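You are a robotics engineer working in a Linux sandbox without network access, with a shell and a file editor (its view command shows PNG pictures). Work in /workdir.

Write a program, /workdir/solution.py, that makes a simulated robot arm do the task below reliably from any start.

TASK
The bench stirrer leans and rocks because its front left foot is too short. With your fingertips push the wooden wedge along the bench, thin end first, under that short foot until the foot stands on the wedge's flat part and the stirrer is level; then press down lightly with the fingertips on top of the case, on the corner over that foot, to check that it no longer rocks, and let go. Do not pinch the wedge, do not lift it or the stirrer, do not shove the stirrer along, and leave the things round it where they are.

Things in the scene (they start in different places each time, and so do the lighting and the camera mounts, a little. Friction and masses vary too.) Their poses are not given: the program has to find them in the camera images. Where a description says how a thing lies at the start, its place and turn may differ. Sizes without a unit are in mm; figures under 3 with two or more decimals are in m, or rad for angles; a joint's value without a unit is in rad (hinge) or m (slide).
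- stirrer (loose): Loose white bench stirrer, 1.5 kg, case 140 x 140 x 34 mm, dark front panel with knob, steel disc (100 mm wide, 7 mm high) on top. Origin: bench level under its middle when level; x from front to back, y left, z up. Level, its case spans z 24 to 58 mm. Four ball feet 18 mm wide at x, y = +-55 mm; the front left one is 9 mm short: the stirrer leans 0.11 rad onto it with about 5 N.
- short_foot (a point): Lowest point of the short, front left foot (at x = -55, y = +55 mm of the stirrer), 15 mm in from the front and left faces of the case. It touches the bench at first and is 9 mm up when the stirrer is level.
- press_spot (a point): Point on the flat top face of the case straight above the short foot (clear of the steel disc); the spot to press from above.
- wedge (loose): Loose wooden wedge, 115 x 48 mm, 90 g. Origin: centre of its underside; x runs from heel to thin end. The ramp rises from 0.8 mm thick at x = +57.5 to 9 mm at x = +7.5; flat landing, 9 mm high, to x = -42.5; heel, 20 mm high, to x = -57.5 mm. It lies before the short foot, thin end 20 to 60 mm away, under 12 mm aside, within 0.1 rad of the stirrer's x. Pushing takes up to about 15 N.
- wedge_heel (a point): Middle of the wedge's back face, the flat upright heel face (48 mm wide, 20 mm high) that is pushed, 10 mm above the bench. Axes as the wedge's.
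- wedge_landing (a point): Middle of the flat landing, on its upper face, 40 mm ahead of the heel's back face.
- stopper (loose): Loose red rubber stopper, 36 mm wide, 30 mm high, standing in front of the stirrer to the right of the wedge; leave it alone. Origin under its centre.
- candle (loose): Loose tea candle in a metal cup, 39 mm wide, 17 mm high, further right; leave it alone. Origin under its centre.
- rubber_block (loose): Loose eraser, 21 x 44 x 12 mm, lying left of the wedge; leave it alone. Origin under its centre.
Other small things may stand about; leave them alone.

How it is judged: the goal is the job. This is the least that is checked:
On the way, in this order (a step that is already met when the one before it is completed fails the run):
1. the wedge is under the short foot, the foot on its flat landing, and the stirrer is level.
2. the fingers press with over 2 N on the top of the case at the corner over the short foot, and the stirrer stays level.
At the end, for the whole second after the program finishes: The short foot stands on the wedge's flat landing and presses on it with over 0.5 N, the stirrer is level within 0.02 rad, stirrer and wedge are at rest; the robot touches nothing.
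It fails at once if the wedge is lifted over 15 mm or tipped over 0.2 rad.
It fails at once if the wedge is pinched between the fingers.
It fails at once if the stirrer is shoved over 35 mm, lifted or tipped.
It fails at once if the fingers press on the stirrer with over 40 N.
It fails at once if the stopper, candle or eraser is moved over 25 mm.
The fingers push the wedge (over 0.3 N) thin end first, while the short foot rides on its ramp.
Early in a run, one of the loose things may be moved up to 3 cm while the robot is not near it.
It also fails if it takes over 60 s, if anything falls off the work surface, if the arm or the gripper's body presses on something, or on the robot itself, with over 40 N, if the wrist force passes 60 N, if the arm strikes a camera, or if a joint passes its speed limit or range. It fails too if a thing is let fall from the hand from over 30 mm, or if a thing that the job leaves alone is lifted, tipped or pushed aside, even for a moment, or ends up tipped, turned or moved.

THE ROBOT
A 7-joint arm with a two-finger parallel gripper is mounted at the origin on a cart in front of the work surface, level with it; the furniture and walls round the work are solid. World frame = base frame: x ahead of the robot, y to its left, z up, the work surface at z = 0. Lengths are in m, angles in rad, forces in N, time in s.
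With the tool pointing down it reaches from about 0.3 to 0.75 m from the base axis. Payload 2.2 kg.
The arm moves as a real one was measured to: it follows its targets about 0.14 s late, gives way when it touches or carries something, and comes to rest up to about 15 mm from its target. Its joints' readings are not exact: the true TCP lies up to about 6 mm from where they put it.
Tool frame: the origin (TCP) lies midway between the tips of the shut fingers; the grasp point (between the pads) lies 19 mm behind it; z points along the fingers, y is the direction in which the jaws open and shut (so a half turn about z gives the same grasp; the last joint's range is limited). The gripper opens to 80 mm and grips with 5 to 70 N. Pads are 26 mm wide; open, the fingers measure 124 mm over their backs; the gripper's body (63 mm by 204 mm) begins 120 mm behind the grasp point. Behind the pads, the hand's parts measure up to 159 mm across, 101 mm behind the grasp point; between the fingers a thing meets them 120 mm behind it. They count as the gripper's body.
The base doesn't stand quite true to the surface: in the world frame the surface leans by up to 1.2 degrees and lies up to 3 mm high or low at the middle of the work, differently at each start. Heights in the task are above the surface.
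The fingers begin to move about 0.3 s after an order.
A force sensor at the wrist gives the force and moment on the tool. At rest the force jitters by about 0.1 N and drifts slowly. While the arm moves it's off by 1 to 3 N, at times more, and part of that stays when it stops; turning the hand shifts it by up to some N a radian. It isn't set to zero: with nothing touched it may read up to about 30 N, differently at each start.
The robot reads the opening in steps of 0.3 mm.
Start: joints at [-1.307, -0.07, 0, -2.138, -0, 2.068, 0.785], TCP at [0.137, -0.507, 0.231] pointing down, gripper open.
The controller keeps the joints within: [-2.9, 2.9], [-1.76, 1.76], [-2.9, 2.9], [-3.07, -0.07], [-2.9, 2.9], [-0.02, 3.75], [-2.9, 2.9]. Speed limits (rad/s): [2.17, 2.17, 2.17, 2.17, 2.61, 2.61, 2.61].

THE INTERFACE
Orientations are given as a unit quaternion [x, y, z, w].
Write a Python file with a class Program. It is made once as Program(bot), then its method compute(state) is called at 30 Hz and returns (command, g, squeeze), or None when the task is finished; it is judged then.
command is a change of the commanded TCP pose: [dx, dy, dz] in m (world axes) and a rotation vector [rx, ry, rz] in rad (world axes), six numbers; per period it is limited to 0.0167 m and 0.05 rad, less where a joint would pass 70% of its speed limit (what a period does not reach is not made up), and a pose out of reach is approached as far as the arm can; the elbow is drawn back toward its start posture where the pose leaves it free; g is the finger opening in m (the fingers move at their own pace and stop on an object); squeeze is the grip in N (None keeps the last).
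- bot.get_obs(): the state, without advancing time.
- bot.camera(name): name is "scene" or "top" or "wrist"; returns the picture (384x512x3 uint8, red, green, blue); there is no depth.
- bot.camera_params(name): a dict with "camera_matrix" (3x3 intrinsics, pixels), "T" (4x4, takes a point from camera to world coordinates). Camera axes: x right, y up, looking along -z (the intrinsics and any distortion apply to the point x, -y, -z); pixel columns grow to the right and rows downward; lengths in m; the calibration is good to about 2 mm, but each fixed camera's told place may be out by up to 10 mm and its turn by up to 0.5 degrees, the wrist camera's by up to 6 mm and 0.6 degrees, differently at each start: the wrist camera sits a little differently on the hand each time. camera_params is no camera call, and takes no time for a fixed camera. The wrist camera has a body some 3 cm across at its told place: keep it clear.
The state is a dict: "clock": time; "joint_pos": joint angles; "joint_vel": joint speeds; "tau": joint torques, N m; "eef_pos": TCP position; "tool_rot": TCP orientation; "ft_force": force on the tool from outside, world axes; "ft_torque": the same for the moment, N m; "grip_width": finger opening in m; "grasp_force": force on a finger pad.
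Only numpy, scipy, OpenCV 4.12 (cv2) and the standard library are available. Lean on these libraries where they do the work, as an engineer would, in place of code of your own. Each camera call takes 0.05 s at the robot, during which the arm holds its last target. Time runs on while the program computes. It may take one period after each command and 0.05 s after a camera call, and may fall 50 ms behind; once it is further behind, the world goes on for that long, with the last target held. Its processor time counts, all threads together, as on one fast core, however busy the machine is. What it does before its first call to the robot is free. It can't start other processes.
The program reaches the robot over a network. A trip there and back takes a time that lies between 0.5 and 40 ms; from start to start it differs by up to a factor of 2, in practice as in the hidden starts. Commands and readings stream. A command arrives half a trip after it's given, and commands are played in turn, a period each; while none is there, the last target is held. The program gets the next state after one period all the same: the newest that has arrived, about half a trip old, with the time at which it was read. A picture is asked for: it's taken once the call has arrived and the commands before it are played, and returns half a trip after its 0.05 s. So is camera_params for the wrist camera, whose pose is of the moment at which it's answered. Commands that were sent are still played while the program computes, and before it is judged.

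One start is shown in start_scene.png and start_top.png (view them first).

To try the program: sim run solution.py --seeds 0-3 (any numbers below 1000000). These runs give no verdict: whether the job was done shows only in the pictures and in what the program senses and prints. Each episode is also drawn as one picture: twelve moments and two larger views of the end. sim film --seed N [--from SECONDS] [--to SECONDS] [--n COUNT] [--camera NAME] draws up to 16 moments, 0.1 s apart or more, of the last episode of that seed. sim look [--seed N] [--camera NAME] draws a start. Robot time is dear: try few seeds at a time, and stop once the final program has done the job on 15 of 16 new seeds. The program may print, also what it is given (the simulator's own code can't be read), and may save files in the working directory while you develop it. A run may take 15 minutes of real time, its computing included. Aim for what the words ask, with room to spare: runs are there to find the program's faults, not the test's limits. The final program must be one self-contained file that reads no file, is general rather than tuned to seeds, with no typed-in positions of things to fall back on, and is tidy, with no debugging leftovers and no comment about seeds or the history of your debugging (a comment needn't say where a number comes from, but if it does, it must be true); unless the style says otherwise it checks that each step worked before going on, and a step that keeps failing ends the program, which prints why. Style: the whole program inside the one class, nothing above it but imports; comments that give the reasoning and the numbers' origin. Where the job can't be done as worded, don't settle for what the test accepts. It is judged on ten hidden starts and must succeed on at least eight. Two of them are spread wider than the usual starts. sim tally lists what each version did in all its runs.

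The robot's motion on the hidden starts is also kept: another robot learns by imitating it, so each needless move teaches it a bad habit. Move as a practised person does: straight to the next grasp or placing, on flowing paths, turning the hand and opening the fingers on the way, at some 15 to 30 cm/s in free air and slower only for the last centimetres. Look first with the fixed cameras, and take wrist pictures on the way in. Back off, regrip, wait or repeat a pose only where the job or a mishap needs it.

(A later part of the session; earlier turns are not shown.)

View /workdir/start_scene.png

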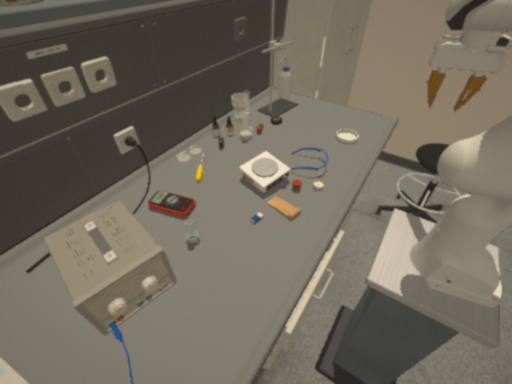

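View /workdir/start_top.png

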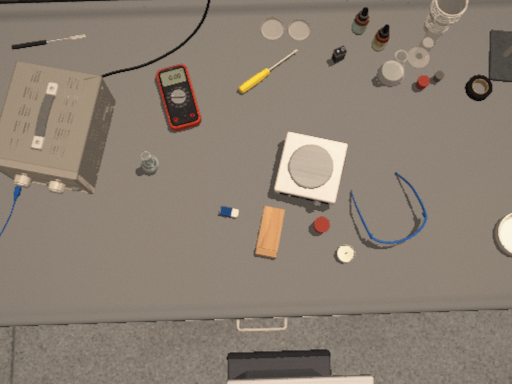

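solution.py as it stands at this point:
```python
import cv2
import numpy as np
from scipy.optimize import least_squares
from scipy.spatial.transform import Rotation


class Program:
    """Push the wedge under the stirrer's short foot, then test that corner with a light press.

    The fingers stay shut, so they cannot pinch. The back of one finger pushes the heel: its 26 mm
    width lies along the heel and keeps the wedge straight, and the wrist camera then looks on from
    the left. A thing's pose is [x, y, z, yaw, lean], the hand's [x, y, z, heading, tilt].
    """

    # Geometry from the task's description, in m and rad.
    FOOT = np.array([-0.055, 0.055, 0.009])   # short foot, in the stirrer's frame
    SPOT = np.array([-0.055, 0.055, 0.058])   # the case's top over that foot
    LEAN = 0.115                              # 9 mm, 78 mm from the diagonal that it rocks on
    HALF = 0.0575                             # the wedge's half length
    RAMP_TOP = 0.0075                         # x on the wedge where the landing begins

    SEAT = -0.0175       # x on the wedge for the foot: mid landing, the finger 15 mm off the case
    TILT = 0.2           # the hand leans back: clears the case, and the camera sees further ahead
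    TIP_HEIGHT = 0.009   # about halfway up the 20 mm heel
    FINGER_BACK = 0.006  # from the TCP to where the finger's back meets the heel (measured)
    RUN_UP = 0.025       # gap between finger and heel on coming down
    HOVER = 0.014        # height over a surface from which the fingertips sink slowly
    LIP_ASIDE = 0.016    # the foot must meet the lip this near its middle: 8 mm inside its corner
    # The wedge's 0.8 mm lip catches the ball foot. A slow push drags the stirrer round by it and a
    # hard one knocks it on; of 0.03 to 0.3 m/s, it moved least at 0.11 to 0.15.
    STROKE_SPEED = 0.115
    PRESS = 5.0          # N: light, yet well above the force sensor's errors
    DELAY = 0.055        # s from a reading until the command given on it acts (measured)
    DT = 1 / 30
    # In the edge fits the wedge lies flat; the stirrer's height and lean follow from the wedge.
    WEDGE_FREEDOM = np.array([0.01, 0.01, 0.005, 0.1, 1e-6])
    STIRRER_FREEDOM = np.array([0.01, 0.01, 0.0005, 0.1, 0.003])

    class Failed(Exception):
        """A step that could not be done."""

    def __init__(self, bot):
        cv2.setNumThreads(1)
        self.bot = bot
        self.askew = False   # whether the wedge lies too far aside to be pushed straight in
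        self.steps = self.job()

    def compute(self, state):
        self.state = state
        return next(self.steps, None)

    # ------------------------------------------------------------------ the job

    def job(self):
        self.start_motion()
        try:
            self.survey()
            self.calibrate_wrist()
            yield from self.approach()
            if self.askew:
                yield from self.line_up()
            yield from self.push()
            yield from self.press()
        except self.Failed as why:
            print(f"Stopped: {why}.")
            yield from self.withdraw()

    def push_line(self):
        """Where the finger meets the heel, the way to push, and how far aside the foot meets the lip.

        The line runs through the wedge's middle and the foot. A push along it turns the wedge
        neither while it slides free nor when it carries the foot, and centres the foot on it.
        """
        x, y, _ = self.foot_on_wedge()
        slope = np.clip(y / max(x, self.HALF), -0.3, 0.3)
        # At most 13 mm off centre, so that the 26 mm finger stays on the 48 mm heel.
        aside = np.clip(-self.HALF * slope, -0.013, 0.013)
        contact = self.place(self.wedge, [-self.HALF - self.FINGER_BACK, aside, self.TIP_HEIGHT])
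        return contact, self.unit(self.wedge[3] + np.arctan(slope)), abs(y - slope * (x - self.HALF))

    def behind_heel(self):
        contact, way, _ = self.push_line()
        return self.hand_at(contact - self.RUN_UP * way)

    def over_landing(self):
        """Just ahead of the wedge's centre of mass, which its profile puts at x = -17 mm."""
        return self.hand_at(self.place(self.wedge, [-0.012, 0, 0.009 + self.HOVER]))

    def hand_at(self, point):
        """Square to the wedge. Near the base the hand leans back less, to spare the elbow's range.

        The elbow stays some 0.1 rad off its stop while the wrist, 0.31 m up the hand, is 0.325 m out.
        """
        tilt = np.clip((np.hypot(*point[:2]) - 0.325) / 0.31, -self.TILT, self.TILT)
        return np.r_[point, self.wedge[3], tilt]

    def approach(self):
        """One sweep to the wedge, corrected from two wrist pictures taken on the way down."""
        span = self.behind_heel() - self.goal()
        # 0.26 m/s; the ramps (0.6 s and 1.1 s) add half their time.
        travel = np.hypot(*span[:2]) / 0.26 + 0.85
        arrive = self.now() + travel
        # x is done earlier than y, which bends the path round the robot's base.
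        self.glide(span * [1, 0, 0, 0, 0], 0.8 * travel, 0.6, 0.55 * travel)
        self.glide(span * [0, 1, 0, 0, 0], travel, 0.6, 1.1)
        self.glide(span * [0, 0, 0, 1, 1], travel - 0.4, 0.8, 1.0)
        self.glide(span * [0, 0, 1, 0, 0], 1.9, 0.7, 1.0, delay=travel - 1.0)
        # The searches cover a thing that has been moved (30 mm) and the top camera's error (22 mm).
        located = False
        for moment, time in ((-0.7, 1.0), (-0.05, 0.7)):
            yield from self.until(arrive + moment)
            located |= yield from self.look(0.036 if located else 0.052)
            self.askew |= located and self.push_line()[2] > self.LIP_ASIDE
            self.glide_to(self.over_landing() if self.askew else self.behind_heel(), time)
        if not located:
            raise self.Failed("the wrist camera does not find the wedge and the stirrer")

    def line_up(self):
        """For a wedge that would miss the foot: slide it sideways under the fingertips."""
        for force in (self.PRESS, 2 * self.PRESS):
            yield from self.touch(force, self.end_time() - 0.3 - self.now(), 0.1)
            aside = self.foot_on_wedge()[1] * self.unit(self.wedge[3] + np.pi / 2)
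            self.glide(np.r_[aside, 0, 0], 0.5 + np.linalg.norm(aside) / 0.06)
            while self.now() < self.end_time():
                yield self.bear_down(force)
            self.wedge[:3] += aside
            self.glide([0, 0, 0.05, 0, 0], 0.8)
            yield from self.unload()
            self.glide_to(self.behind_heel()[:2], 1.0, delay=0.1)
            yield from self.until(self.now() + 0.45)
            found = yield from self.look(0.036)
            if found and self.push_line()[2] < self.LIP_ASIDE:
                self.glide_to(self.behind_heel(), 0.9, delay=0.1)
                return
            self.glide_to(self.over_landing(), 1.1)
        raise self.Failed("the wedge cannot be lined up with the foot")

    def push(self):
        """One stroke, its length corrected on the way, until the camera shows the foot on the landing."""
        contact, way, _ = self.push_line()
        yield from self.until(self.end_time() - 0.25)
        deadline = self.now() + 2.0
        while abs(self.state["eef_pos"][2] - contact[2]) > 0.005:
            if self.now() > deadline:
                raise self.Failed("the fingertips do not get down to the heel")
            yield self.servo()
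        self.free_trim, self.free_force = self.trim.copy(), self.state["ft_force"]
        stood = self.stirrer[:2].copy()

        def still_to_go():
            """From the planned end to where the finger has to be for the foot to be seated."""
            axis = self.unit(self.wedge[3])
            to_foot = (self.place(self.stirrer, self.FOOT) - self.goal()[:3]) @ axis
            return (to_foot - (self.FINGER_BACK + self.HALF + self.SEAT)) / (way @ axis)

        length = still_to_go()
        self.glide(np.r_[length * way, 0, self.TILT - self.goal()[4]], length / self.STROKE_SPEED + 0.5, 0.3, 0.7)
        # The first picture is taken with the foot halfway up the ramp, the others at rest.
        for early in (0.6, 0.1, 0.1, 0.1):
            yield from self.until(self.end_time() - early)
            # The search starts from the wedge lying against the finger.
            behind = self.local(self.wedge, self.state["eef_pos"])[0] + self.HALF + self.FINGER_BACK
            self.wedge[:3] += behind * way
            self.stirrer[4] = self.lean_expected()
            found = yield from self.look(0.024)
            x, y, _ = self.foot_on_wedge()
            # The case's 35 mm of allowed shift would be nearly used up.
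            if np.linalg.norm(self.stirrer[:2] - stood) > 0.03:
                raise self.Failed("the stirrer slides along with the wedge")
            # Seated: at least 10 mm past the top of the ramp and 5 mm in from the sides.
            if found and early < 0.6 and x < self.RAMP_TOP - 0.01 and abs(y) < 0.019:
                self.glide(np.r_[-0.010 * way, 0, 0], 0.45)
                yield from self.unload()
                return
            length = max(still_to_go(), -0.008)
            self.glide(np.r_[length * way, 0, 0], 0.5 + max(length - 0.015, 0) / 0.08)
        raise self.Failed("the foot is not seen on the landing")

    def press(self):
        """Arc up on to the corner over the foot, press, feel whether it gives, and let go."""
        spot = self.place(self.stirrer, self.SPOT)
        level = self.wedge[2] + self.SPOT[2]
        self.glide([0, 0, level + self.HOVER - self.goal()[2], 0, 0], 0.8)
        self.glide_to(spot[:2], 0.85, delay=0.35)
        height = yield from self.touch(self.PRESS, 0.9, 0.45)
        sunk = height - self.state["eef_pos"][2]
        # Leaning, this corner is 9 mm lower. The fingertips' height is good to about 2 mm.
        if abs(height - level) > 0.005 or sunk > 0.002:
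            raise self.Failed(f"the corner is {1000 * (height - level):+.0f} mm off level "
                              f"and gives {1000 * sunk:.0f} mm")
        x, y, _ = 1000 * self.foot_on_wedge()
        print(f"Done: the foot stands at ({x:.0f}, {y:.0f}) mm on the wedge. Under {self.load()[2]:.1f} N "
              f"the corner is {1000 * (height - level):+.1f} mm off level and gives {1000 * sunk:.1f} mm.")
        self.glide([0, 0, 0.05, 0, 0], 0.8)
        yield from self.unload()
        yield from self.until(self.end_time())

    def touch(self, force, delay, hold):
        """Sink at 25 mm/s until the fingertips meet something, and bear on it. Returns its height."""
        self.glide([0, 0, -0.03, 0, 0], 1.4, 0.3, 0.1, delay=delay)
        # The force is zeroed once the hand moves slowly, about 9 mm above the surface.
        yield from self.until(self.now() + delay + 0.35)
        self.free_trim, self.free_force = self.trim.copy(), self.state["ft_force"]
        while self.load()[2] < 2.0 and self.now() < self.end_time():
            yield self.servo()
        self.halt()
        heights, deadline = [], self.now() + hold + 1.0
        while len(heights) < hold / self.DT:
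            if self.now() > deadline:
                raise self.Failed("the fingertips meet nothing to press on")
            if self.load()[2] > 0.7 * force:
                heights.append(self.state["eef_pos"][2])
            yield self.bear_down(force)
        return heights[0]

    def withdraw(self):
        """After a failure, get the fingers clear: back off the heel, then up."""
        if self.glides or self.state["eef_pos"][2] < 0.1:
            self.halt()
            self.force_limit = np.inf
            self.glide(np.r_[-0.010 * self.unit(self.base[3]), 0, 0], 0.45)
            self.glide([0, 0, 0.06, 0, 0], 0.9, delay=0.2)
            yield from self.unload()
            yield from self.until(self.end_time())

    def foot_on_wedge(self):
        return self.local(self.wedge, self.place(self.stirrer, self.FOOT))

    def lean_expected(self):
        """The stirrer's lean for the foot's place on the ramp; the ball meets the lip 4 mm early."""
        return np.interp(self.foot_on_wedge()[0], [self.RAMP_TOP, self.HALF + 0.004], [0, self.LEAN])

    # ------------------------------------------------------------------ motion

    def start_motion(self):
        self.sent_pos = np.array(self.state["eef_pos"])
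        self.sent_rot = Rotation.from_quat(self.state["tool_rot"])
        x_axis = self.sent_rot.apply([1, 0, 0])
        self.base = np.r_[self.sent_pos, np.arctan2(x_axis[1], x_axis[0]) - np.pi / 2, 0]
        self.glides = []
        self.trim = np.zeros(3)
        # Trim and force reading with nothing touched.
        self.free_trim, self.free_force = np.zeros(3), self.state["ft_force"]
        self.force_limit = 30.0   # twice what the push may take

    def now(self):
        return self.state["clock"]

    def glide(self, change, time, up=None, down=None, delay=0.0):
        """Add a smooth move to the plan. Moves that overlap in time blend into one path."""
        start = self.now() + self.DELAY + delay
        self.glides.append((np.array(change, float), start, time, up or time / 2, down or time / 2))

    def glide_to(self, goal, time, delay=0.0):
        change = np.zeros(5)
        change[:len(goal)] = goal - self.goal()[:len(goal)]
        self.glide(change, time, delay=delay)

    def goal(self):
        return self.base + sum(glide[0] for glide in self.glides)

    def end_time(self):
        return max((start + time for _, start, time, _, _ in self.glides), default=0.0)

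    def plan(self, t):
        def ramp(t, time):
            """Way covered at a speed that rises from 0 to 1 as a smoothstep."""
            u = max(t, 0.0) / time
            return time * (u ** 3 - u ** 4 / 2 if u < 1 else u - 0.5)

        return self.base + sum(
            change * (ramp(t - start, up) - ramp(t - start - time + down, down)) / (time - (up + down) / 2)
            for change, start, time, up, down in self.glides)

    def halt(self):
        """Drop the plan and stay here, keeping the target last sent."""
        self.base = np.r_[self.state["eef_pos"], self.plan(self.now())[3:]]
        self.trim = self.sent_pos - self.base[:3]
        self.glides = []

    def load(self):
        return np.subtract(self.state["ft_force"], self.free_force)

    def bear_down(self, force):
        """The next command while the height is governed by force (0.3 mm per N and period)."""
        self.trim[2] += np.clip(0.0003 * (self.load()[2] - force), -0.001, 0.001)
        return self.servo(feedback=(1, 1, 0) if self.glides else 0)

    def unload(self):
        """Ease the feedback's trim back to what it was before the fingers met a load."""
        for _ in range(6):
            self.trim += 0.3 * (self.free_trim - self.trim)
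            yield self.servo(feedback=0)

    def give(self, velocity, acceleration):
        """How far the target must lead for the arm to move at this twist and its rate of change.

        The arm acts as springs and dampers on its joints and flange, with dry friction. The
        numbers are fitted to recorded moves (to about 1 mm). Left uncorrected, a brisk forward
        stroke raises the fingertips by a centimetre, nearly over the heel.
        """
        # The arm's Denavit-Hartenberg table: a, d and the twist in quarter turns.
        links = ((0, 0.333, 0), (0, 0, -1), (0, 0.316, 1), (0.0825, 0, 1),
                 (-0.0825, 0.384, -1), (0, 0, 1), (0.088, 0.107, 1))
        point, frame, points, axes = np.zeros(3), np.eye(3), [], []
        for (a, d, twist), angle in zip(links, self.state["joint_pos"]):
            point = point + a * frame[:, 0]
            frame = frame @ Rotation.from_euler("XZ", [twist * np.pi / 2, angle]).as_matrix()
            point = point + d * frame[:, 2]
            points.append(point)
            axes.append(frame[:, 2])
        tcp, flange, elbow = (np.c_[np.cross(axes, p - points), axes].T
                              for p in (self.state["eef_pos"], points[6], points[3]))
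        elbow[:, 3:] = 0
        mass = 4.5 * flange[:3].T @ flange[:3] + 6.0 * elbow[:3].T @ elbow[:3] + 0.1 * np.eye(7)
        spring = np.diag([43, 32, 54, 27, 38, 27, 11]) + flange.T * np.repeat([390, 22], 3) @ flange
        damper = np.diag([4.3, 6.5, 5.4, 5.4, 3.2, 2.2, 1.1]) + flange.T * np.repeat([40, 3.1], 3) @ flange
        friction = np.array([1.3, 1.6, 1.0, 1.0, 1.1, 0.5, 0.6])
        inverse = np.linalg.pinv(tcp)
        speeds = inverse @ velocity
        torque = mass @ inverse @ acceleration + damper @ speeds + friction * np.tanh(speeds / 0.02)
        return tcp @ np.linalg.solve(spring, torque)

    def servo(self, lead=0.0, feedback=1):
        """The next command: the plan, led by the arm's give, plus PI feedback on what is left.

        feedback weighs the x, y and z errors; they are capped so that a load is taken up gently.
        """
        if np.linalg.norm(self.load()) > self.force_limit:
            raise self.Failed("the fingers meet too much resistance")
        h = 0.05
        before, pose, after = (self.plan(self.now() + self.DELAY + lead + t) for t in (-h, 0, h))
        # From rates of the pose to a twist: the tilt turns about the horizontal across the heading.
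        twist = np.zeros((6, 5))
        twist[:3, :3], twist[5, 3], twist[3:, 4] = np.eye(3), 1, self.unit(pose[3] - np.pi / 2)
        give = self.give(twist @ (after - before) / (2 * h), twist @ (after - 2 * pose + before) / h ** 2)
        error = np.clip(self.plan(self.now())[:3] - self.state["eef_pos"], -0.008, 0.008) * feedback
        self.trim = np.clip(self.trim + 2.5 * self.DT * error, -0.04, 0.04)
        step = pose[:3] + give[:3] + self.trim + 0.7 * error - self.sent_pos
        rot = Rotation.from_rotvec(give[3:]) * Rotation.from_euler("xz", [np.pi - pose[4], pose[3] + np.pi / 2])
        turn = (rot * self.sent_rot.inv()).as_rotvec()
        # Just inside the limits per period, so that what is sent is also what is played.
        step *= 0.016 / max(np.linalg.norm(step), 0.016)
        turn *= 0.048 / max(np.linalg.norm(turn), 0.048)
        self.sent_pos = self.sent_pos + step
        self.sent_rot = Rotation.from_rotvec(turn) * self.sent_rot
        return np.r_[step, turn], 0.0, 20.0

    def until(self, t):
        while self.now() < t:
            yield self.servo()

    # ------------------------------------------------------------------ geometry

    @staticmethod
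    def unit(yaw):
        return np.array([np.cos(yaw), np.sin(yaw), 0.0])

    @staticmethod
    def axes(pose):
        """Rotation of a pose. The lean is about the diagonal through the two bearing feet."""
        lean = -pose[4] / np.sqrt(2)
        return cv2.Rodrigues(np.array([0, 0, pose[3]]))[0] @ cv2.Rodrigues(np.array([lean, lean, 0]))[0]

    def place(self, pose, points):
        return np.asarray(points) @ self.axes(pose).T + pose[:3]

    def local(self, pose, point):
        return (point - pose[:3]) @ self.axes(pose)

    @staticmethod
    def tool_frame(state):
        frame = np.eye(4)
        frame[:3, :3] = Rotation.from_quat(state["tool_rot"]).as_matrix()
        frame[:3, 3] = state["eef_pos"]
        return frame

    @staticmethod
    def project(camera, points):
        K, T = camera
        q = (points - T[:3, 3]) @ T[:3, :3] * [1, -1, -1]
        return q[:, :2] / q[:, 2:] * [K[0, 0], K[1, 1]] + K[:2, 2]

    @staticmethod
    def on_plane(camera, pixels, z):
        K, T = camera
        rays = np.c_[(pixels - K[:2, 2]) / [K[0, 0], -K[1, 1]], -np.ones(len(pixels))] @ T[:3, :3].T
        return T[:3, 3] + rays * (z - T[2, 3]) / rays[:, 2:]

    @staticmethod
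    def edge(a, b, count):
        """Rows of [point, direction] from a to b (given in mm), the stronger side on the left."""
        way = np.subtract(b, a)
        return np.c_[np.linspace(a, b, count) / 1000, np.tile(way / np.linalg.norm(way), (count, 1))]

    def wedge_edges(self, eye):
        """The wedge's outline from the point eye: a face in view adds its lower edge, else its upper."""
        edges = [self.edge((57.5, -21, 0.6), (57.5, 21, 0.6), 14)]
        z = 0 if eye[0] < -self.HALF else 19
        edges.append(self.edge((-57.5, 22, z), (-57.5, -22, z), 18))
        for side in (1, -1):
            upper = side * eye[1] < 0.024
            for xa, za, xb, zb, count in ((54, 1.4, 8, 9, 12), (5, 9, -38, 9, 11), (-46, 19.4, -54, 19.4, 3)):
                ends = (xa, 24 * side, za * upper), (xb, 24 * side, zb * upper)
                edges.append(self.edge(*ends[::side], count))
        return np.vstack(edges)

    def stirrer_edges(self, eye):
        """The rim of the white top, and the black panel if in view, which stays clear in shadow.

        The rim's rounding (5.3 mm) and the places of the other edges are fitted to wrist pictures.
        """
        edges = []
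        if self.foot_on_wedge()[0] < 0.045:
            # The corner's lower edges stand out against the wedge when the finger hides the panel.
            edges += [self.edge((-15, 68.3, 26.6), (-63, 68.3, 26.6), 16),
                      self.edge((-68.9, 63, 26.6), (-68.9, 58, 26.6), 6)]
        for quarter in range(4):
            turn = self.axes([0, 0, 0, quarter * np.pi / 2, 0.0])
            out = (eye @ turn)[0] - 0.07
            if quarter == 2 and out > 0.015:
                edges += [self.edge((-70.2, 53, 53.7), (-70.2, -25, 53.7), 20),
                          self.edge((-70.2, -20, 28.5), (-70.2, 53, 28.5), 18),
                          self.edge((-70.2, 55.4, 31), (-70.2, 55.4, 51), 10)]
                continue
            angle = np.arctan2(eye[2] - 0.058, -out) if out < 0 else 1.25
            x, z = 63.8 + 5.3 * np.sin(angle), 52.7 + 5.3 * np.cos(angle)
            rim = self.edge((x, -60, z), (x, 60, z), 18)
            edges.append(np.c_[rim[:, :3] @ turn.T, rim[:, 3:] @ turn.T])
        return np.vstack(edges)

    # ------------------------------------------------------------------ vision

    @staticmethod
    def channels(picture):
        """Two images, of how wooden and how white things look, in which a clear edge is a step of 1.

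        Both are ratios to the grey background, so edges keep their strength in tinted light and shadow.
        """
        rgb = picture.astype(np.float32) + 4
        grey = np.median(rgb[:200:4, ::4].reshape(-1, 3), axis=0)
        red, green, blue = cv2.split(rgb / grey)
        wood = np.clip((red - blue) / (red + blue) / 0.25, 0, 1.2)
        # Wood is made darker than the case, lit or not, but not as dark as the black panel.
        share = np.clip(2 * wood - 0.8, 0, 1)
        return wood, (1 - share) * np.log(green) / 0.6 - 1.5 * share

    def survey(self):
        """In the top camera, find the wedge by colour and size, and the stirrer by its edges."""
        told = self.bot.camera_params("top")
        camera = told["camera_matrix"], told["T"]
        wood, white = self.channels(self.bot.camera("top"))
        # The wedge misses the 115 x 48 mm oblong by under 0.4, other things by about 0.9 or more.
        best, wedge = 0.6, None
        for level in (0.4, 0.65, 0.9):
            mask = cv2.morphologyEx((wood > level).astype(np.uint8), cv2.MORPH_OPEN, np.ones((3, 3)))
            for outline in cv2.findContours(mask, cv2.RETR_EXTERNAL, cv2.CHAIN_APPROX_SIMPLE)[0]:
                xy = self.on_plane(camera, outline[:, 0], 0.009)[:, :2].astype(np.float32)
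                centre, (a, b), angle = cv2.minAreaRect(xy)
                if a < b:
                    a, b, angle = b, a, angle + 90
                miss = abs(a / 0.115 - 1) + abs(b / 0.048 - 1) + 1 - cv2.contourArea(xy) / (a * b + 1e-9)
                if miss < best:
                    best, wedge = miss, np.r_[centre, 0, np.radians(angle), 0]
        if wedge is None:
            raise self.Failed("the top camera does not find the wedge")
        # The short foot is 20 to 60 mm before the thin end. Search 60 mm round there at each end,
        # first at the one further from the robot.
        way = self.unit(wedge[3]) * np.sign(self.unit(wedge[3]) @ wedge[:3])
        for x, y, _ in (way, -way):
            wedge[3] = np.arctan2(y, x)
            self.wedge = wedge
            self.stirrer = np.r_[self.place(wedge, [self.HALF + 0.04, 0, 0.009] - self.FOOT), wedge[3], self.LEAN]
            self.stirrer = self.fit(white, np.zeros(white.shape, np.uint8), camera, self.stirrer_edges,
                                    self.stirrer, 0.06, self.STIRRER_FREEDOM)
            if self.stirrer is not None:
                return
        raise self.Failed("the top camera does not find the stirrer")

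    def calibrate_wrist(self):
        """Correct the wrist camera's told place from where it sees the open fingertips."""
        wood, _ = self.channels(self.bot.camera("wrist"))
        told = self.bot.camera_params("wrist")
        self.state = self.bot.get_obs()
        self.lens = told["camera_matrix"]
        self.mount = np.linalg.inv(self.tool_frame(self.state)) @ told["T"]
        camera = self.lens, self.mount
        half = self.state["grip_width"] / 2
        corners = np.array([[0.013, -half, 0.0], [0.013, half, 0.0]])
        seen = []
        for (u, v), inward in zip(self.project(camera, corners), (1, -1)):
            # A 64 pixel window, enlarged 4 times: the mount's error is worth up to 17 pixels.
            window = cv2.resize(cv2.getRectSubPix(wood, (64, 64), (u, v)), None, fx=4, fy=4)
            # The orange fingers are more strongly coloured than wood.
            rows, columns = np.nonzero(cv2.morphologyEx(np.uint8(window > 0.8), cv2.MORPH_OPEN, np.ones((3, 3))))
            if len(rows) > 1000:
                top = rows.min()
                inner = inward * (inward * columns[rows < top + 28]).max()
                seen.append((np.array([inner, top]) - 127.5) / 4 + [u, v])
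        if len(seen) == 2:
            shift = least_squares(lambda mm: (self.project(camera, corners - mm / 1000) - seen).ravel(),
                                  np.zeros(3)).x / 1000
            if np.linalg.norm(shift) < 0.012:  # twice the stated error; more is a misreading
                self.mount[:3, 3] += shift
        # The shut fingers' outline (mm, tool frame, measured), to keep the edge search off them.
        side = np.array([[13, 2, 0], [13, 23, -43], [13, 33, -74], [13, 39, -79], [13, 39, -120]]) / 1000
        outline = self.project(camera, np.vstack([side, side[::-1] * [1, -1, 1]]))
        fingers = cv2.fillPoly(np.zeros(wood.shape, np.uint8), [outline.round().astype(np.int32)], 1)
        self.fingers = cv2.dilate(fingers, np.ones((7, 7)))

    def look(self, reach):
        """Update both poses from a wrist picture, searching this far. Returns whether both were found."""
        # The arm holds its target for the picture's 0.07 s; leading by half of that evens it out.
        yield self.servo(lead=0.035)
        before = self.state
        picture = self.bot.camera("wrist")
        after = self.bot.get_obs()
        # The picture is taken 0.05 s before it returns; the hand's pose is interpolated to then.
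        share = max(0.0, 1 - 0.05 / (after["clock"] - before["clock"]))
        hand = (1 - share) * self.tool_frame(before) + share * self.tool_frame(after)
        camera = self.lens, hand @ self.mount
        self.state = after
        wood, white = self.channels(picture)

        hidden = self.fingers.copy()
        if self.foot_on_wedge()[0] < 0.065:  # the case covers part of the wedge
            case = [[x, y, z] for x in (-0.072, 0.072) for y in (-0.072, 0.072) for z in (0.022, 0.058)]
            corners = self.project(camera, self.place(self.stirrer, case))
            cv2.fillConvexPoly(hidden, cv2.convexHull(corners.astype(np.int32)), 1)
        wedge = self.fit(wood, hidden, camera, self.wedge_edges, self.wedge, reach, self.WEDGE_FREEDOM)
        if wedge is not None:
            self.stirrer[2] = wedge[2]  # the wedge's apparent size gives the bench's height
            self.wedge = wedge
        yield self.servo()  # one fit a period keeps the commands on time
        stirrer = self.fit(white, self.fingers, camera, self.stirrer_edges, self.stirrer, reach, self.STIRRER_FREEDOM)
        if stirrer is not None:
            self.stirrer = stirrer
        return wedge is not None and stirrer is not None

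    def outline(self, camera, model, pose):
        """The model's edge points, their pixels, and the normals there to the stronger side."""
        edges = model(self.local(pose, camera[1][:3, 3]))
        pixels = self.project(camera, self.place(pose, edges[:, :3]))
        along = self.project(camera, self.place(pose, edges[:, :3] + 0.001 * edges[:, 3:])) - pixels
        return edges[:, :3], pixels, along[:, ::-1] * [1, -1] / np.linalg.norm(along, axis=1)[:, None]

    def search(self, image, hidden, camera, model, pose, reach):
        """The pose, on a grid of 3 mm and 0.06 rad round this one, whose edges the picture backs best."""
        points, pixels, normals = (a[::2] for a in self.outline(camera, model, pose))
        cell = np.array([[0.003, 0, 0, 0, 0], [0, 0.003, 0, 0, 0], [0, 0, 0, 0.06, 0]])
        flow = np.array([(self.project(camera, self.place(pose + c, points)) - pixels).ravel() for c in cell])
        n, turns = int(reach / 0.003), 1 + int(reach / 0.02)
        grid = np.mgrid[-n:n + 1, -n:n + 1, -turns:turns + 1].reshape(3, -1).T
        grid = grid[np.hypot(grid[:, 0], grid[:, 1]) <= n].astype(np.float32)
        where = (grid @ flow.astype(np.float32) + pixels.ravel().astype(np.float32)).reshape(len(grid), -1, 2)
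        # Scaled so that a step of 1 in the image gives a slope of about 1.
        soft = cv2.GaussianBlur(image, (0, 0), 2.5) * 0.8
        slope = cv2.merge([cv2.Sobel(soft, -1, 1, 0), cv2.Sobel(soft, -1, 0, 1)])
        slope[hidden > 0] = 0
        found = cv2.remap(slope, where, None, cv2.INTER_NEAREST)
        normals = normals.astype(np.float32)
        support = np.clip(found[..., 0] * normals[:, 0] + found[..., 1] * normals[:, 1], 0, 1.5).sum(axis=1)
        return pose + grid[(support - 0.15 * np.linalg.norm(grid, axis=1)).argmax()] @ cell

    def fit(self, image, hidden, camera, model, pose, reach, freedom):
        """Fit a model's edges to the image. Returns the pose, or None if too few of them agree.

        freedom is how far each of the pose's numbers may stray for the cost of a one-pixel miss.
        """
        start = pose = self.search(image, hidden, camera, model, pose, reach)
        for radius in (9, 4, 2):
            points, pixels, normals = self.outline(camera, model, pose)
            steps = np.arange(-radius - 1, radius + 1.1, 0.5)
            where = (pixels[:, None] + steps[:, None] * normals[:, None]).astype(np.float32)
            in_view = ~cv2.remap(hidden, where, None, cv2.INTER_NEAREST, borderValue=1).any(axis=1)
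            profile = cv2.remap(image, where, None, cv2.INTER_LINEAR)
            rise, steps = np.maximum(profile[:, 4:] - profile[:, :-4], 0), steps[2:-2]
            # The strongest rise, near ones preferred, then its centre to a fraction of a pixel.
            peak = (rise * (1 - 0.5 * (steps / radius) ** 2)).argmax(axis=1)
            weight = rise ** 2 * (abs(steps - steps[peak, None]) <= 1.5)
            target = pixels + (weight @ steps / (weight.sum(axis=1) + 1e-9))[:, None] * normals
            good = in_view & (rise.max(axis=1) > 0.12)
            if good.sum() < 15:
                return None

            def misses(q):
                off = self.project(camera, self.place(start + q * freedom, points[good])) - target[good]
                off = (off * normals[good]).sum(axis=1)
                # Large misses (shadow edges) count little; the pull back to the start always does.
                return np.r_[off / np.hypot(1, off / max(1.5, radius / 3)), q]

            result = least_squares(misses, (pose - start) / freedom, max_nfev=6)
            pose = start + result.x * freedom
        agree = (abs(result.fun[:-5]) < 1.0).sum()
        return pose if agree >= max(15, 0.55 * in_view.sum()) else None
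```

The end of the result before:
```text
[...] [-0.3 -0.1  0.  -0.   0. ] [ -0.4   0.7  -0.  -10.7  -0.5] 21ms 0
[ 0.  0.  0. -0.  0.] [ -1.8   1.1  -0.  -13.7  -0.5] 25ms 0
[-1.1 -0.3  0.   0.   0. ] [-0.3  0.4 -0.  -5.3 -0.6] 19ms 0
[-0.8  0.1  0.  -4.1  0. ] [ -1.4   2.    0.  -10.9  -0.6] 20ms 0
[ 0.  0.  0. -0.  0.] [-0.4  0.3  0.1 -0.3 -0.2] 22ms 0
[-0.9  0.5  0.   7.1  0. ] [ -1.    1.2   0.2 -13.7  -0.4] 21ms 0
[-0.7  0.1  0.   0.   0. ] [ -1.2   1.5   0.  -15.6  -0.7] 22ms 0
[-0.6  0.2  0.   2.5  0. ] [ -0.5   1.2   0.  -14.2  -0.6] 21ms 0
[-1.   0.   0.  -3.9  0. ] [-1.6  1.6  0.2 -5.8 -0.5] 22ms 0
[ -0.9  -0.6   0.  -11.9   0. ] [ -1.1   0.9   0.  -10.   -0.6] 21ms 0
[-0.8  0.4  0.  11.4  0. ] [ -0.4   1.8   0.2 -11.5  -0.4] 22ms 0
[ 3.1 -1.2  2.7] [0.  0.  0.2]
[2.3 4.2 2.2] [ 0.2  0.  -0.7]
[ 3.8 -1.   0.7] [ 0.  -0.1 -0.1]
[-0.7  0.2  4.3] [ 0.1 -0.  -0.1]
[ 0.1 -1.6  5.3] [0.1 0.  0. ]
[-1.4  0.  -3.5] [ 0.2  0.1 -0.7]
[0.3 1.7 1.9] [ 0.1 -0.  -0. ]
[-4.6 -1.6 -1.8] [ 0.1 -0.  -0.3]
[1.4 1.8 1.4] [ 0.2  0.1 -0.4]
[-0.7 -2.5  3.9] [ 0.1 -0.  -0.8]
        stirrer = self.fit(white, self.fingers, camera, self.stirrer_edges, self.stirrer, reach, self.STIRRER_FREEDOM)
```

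```bash
cd /workdir; python3 - <<'E'
s=open('solution.py').read()
s=s.replace("self.stirrer_edges, self.stirrer, reach, self.STIRRER_FREEDOM)","self.stirrer_edges, self.stirrer,\n                           reach, self.STIRRER_FREEDOM)")
open('solution.py','w').write(s)
E
sim run solution.py --seeds 300-307 | tee dev/f1.txt | grep -v -E "drawn|printed"; sim tally | tail -2
cat > dev/ends.py <<'E'
import sys,cv2,numpy as np
L=[cv2.imread(l.split('picture: ')[1].strip())[675:] for l in open(sys.argv[1]) if 'picture: ' in l]
L=[cv2.resize(x,None,fx=.8,fy=.8) for x in L]
cv2.imwrite('dev/a.png',np.vstack([np.hstack(L[i:i+2]) for i in range(0,len(L),2)]))
E
python3 dev/ends.py dev/f1.txt
```

View /workdir/dev/a.png

```text
seed 300: ran (10.79 s)
  peaks (forces smoothed over 0.04 s; joint_speed as a share of its limit): {'wrist_N': 10.84, 'joint_speed': 0.3}
    Done: the foot stands at (-12, 4) mm on the wedge. Under 5.8 N the corner is -2.7 mm off level and gives -0.0 mm.
seed 301: ran (10.42 s)
  peaks (forces smoothed over 0.04 s; joint_speed as a share of its limit): {'wrist_N': 7.31, 'joint_speed': 0.46}
    Done: the foot stands at (-14, -1) mm on the wedge. Under 5.5 N the corner is +1.6 mm off level and gives -0.1 mm.
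seed 302: ran (11.21 s)
  peaks (forces smoothed over 0.04 s; joint_speed as a share of its limit): {'wrist_N': 10.36, 'joint_speed': 0.51}
    Done: the foot stands at (-12, 2) mm on the wedge. Under 5.5 N the corner is -2.6 mm off level and gives 0.0 mm.
seed 303: ran (10.56 s)
  peaks (forces smoothed over 0.04 s; joint_speed as a share of its limit): {'wrist_N': 8.71, 'joint_speed': 0.35}
    Done: the foot stands at (-15, 1) mm on the wedge. Under 5.7 N the corner is -0.1 mm off level and gives 0.1 mm.
seed 304: ran (10.92 s)
  peaks (forces smoothed over 0.04 s; joint_speed as a share of its limit): {'wrist_N': 7.12, 'joint_speed': 0.4}
    Done: the foot stands at (-12, -1) mm on the wedge. Under 5.6 N the corner is -0.9 mm off level and gives -0.2 mm.
seed 305: ran (11.07 s)
  peaks (forces smoothed over 0.04 s; joint_speed as a share of its limit): {'wrist_N': 7.81, 'joint_speed': 0.38}
    Done: the foot stands at (-12, 2) mm on the wedge. Under 6.1 N the corner is +0.4 mm off level and gives 0.0 mm.
seed 306: ran (11.24 s)
  peaks (forces smoothed over 0.04 s; joint_speed as a share of its limit): {'wrist_N': 8.51, 'joint_speed': 0.3}
    Done: the foot stands at (-14, -1) mm on the wedge. Under 6.2 N the corner is -1.8 mm off level and gives 0.0 mm.
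seed 307: ran (10.67 s)
  peaks (forces smoothed over 0.04 s; joint_speed as a share of its limit): {'wrist_N': 7.55, 'joint_speed': 0.43}
    Done: the foot stands at (-13, -4) mm on the wedge. Under 6.3 N the corner is -0.7 mm off level and gives 0.0 mm.
8 run
version 15, dev/run.py: 1 runs, on seeds 6; peak wrist force 9 N, highest fall 0 mm, largest shift of a thing to be left alone 14 mm
version 16, solution.py as it stands: 8 runs, on seeds 300-307; peak wrist force 11 N, highest fall 0 mm, largest shift of a thing to be left alone 12 mm
```

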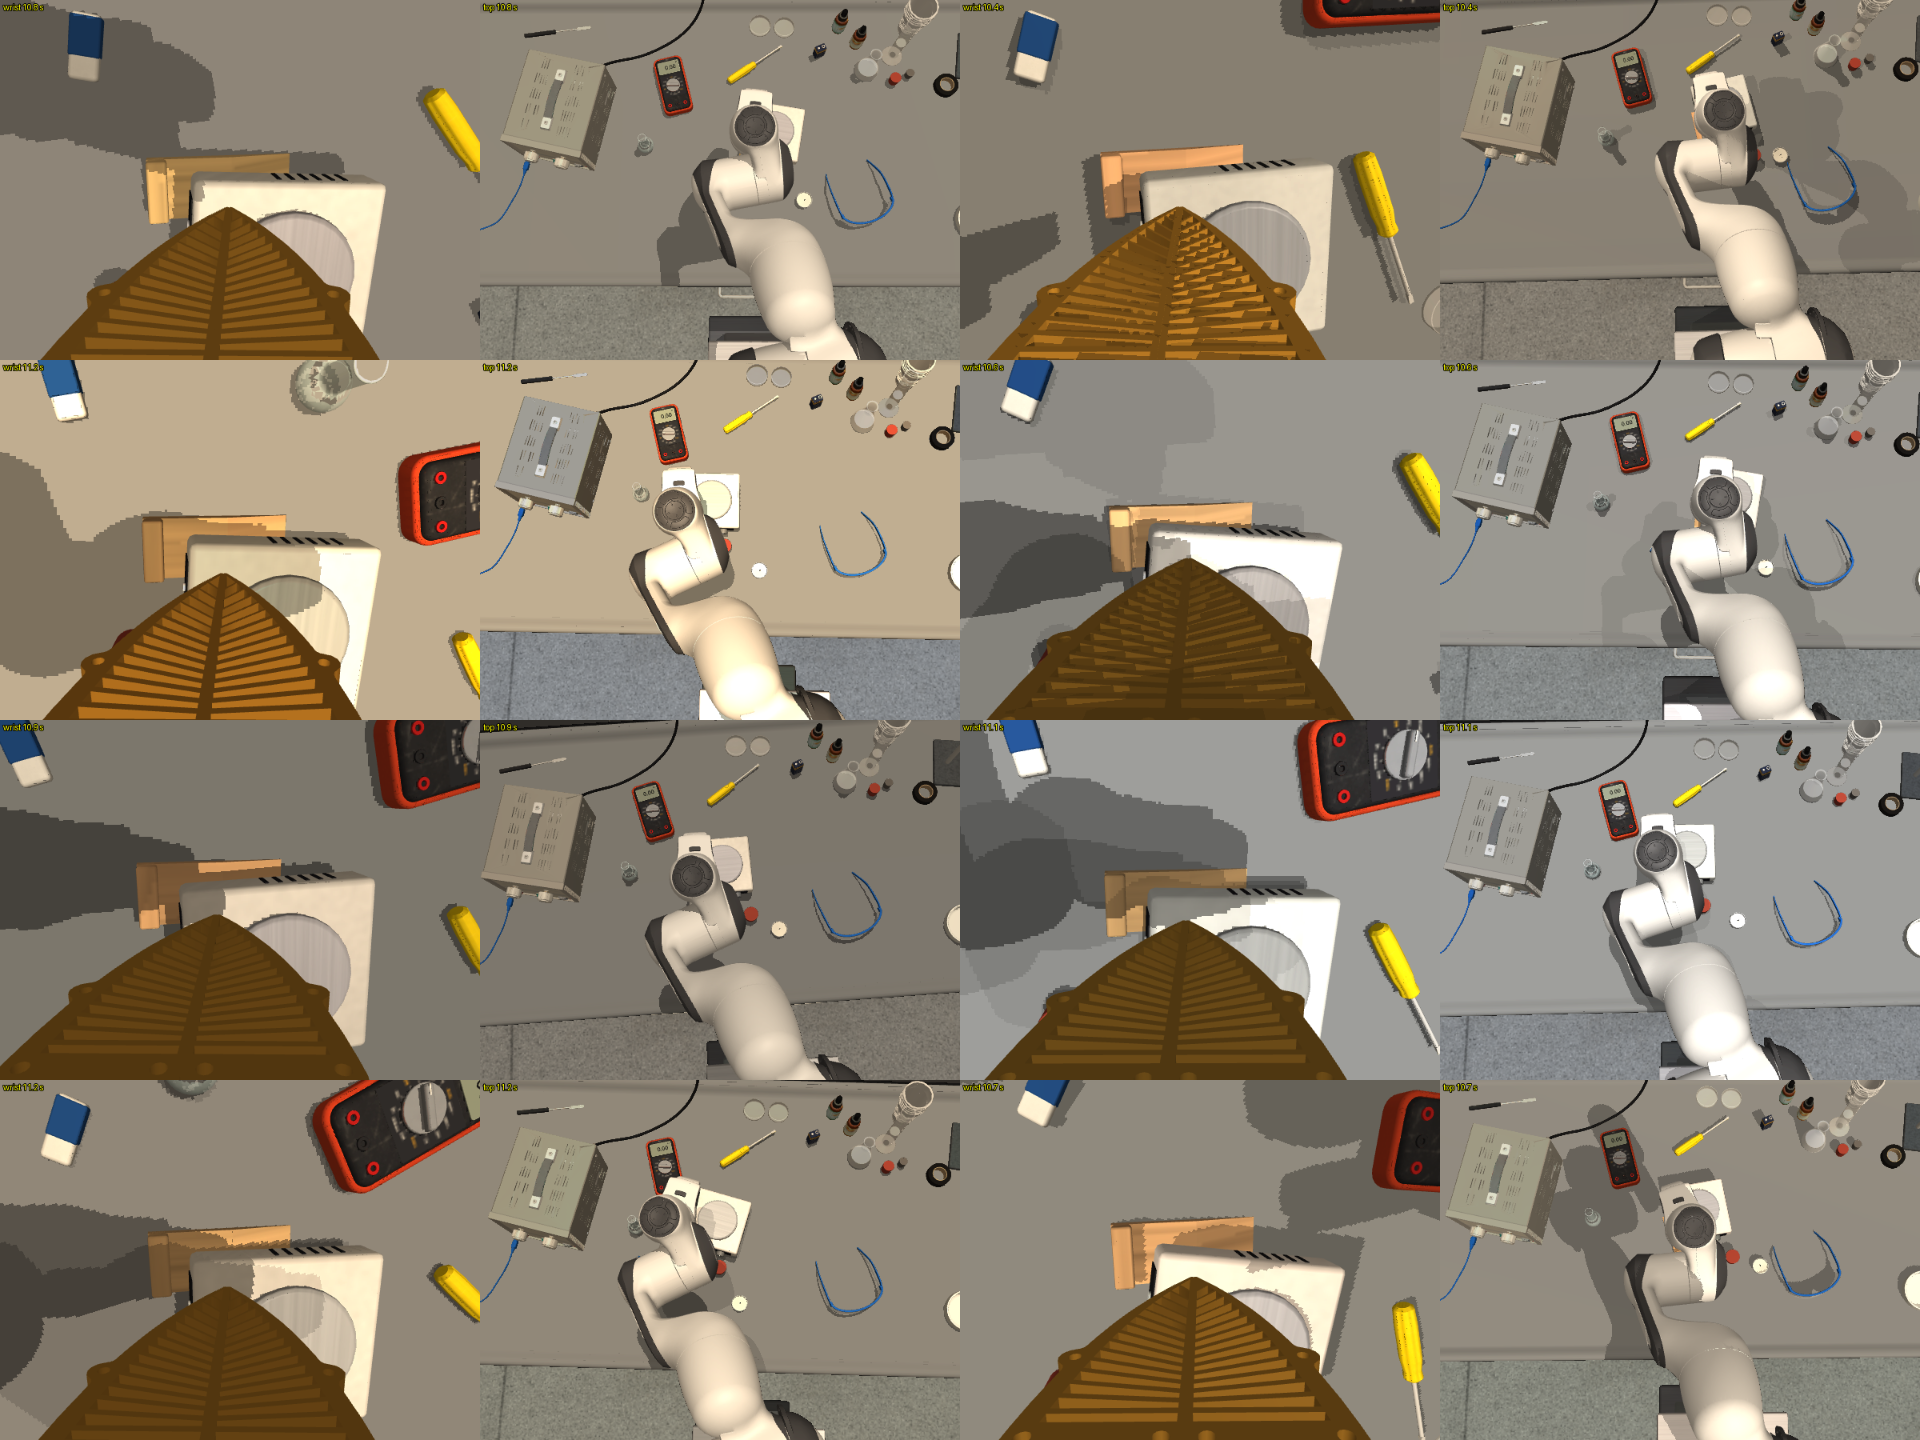

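```bash
cd /workdir; sim run solution.py --seeds 308-315 | tee dev/f2.txt | grep -v -E "drawn|printed"; sim tally | tail -1; python3 dev/ends.py dev/f2.txt
```

View /workdir/dev/a.png

```text
seed 308: ran (11.07 s)
  peaks (forces smoothed over 0.04 s; joint_speed as a share of its limit): {'wrist_N': 7.82, 'joint_speed': 0.46}
    Done: the foot stands at (-14, 1) mm on the wedge. Under 5.7 N the corner is -0.8 mm off level and gives -0.1 mm.
seed 309: ran (9.73 s)
  peaks (forces smoothed over 0.04 s; joint_speed as a share of its limit): {'wrist_N': 10.54, 'joint_speed': 0.46}
    Stopped: the foot is not seen on the landing.
seed 310: ran (11.2 s)
  peaks (forces smoothed over 0.04 s; joint_speed as a share of its limit): {'wrist_N': 9.03, 'joint_speed': 0.46}
    Done: the foot stands at (-13, 1) mm on the wedge. Under 5.8 N the corner is +0.2 mm off level and gives -0.0 mm.
seed 311: ran (10.25 s)
  peaks (forces smoothed over 0.04 s; joint_speed as a share of its limit): {'wrist_N': 6.86, 'joint_speed': 0.33}
    Stopped: the foot is not seen on the landing.
seed 312: ran (10.87 s)
  peaks (forces smoothed over 0.04 s; joint_speed as a share of its limit): {'wrist_N': 8.77, 'joint_speed': 0.38}
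    Done: the foot stands at (-14, -1) mm on the wedge. Under 6.3 N the corner is +0.2 mm off level and gives 0.3 mm.
seed 313: ran (10.72 s)
  peaks (forces smoothed over 0.04 s; joint_speed as a share of its limit): {'wrist_N': 15.22, 'joint_speed': 0.36}
    Done: the foot stands at (-11, -0) mm on the wedge. Under 5.6 N the corner is -1.8 mm off level and gives -0.2 mm.
seed 314: ran (11.12 s)
  peaks (forces smoothed over 0.04 s; joint_speed as a share of its limit): {'wrist_N': 7.17, 'joint_speed': 0.45}
    Done: the foot stands at (-14, 2) mm on the wedge. Under 5.5 N the corner is -1.2 mm off level and gives 0.2 mm.
seed 315: ran (10.72 s)
  peaks (forces smoothed over 0.04 s; joint_speed as a share of its limit): {'wrist_N': 16.23, 'joint_speed': 0.34}
    Done: the foot stands at (-12, -1) mm on the wedge. Under 5.7 N the corner is -0.3 mm off level and gives -0.1 mm.
8 run
version 16, solution.py as it stands: 16 runs, on seeds 300-315; peak wrist force 16 N, highest fall 0 mm, largest shift of a thing to be left alone 12 mm
```

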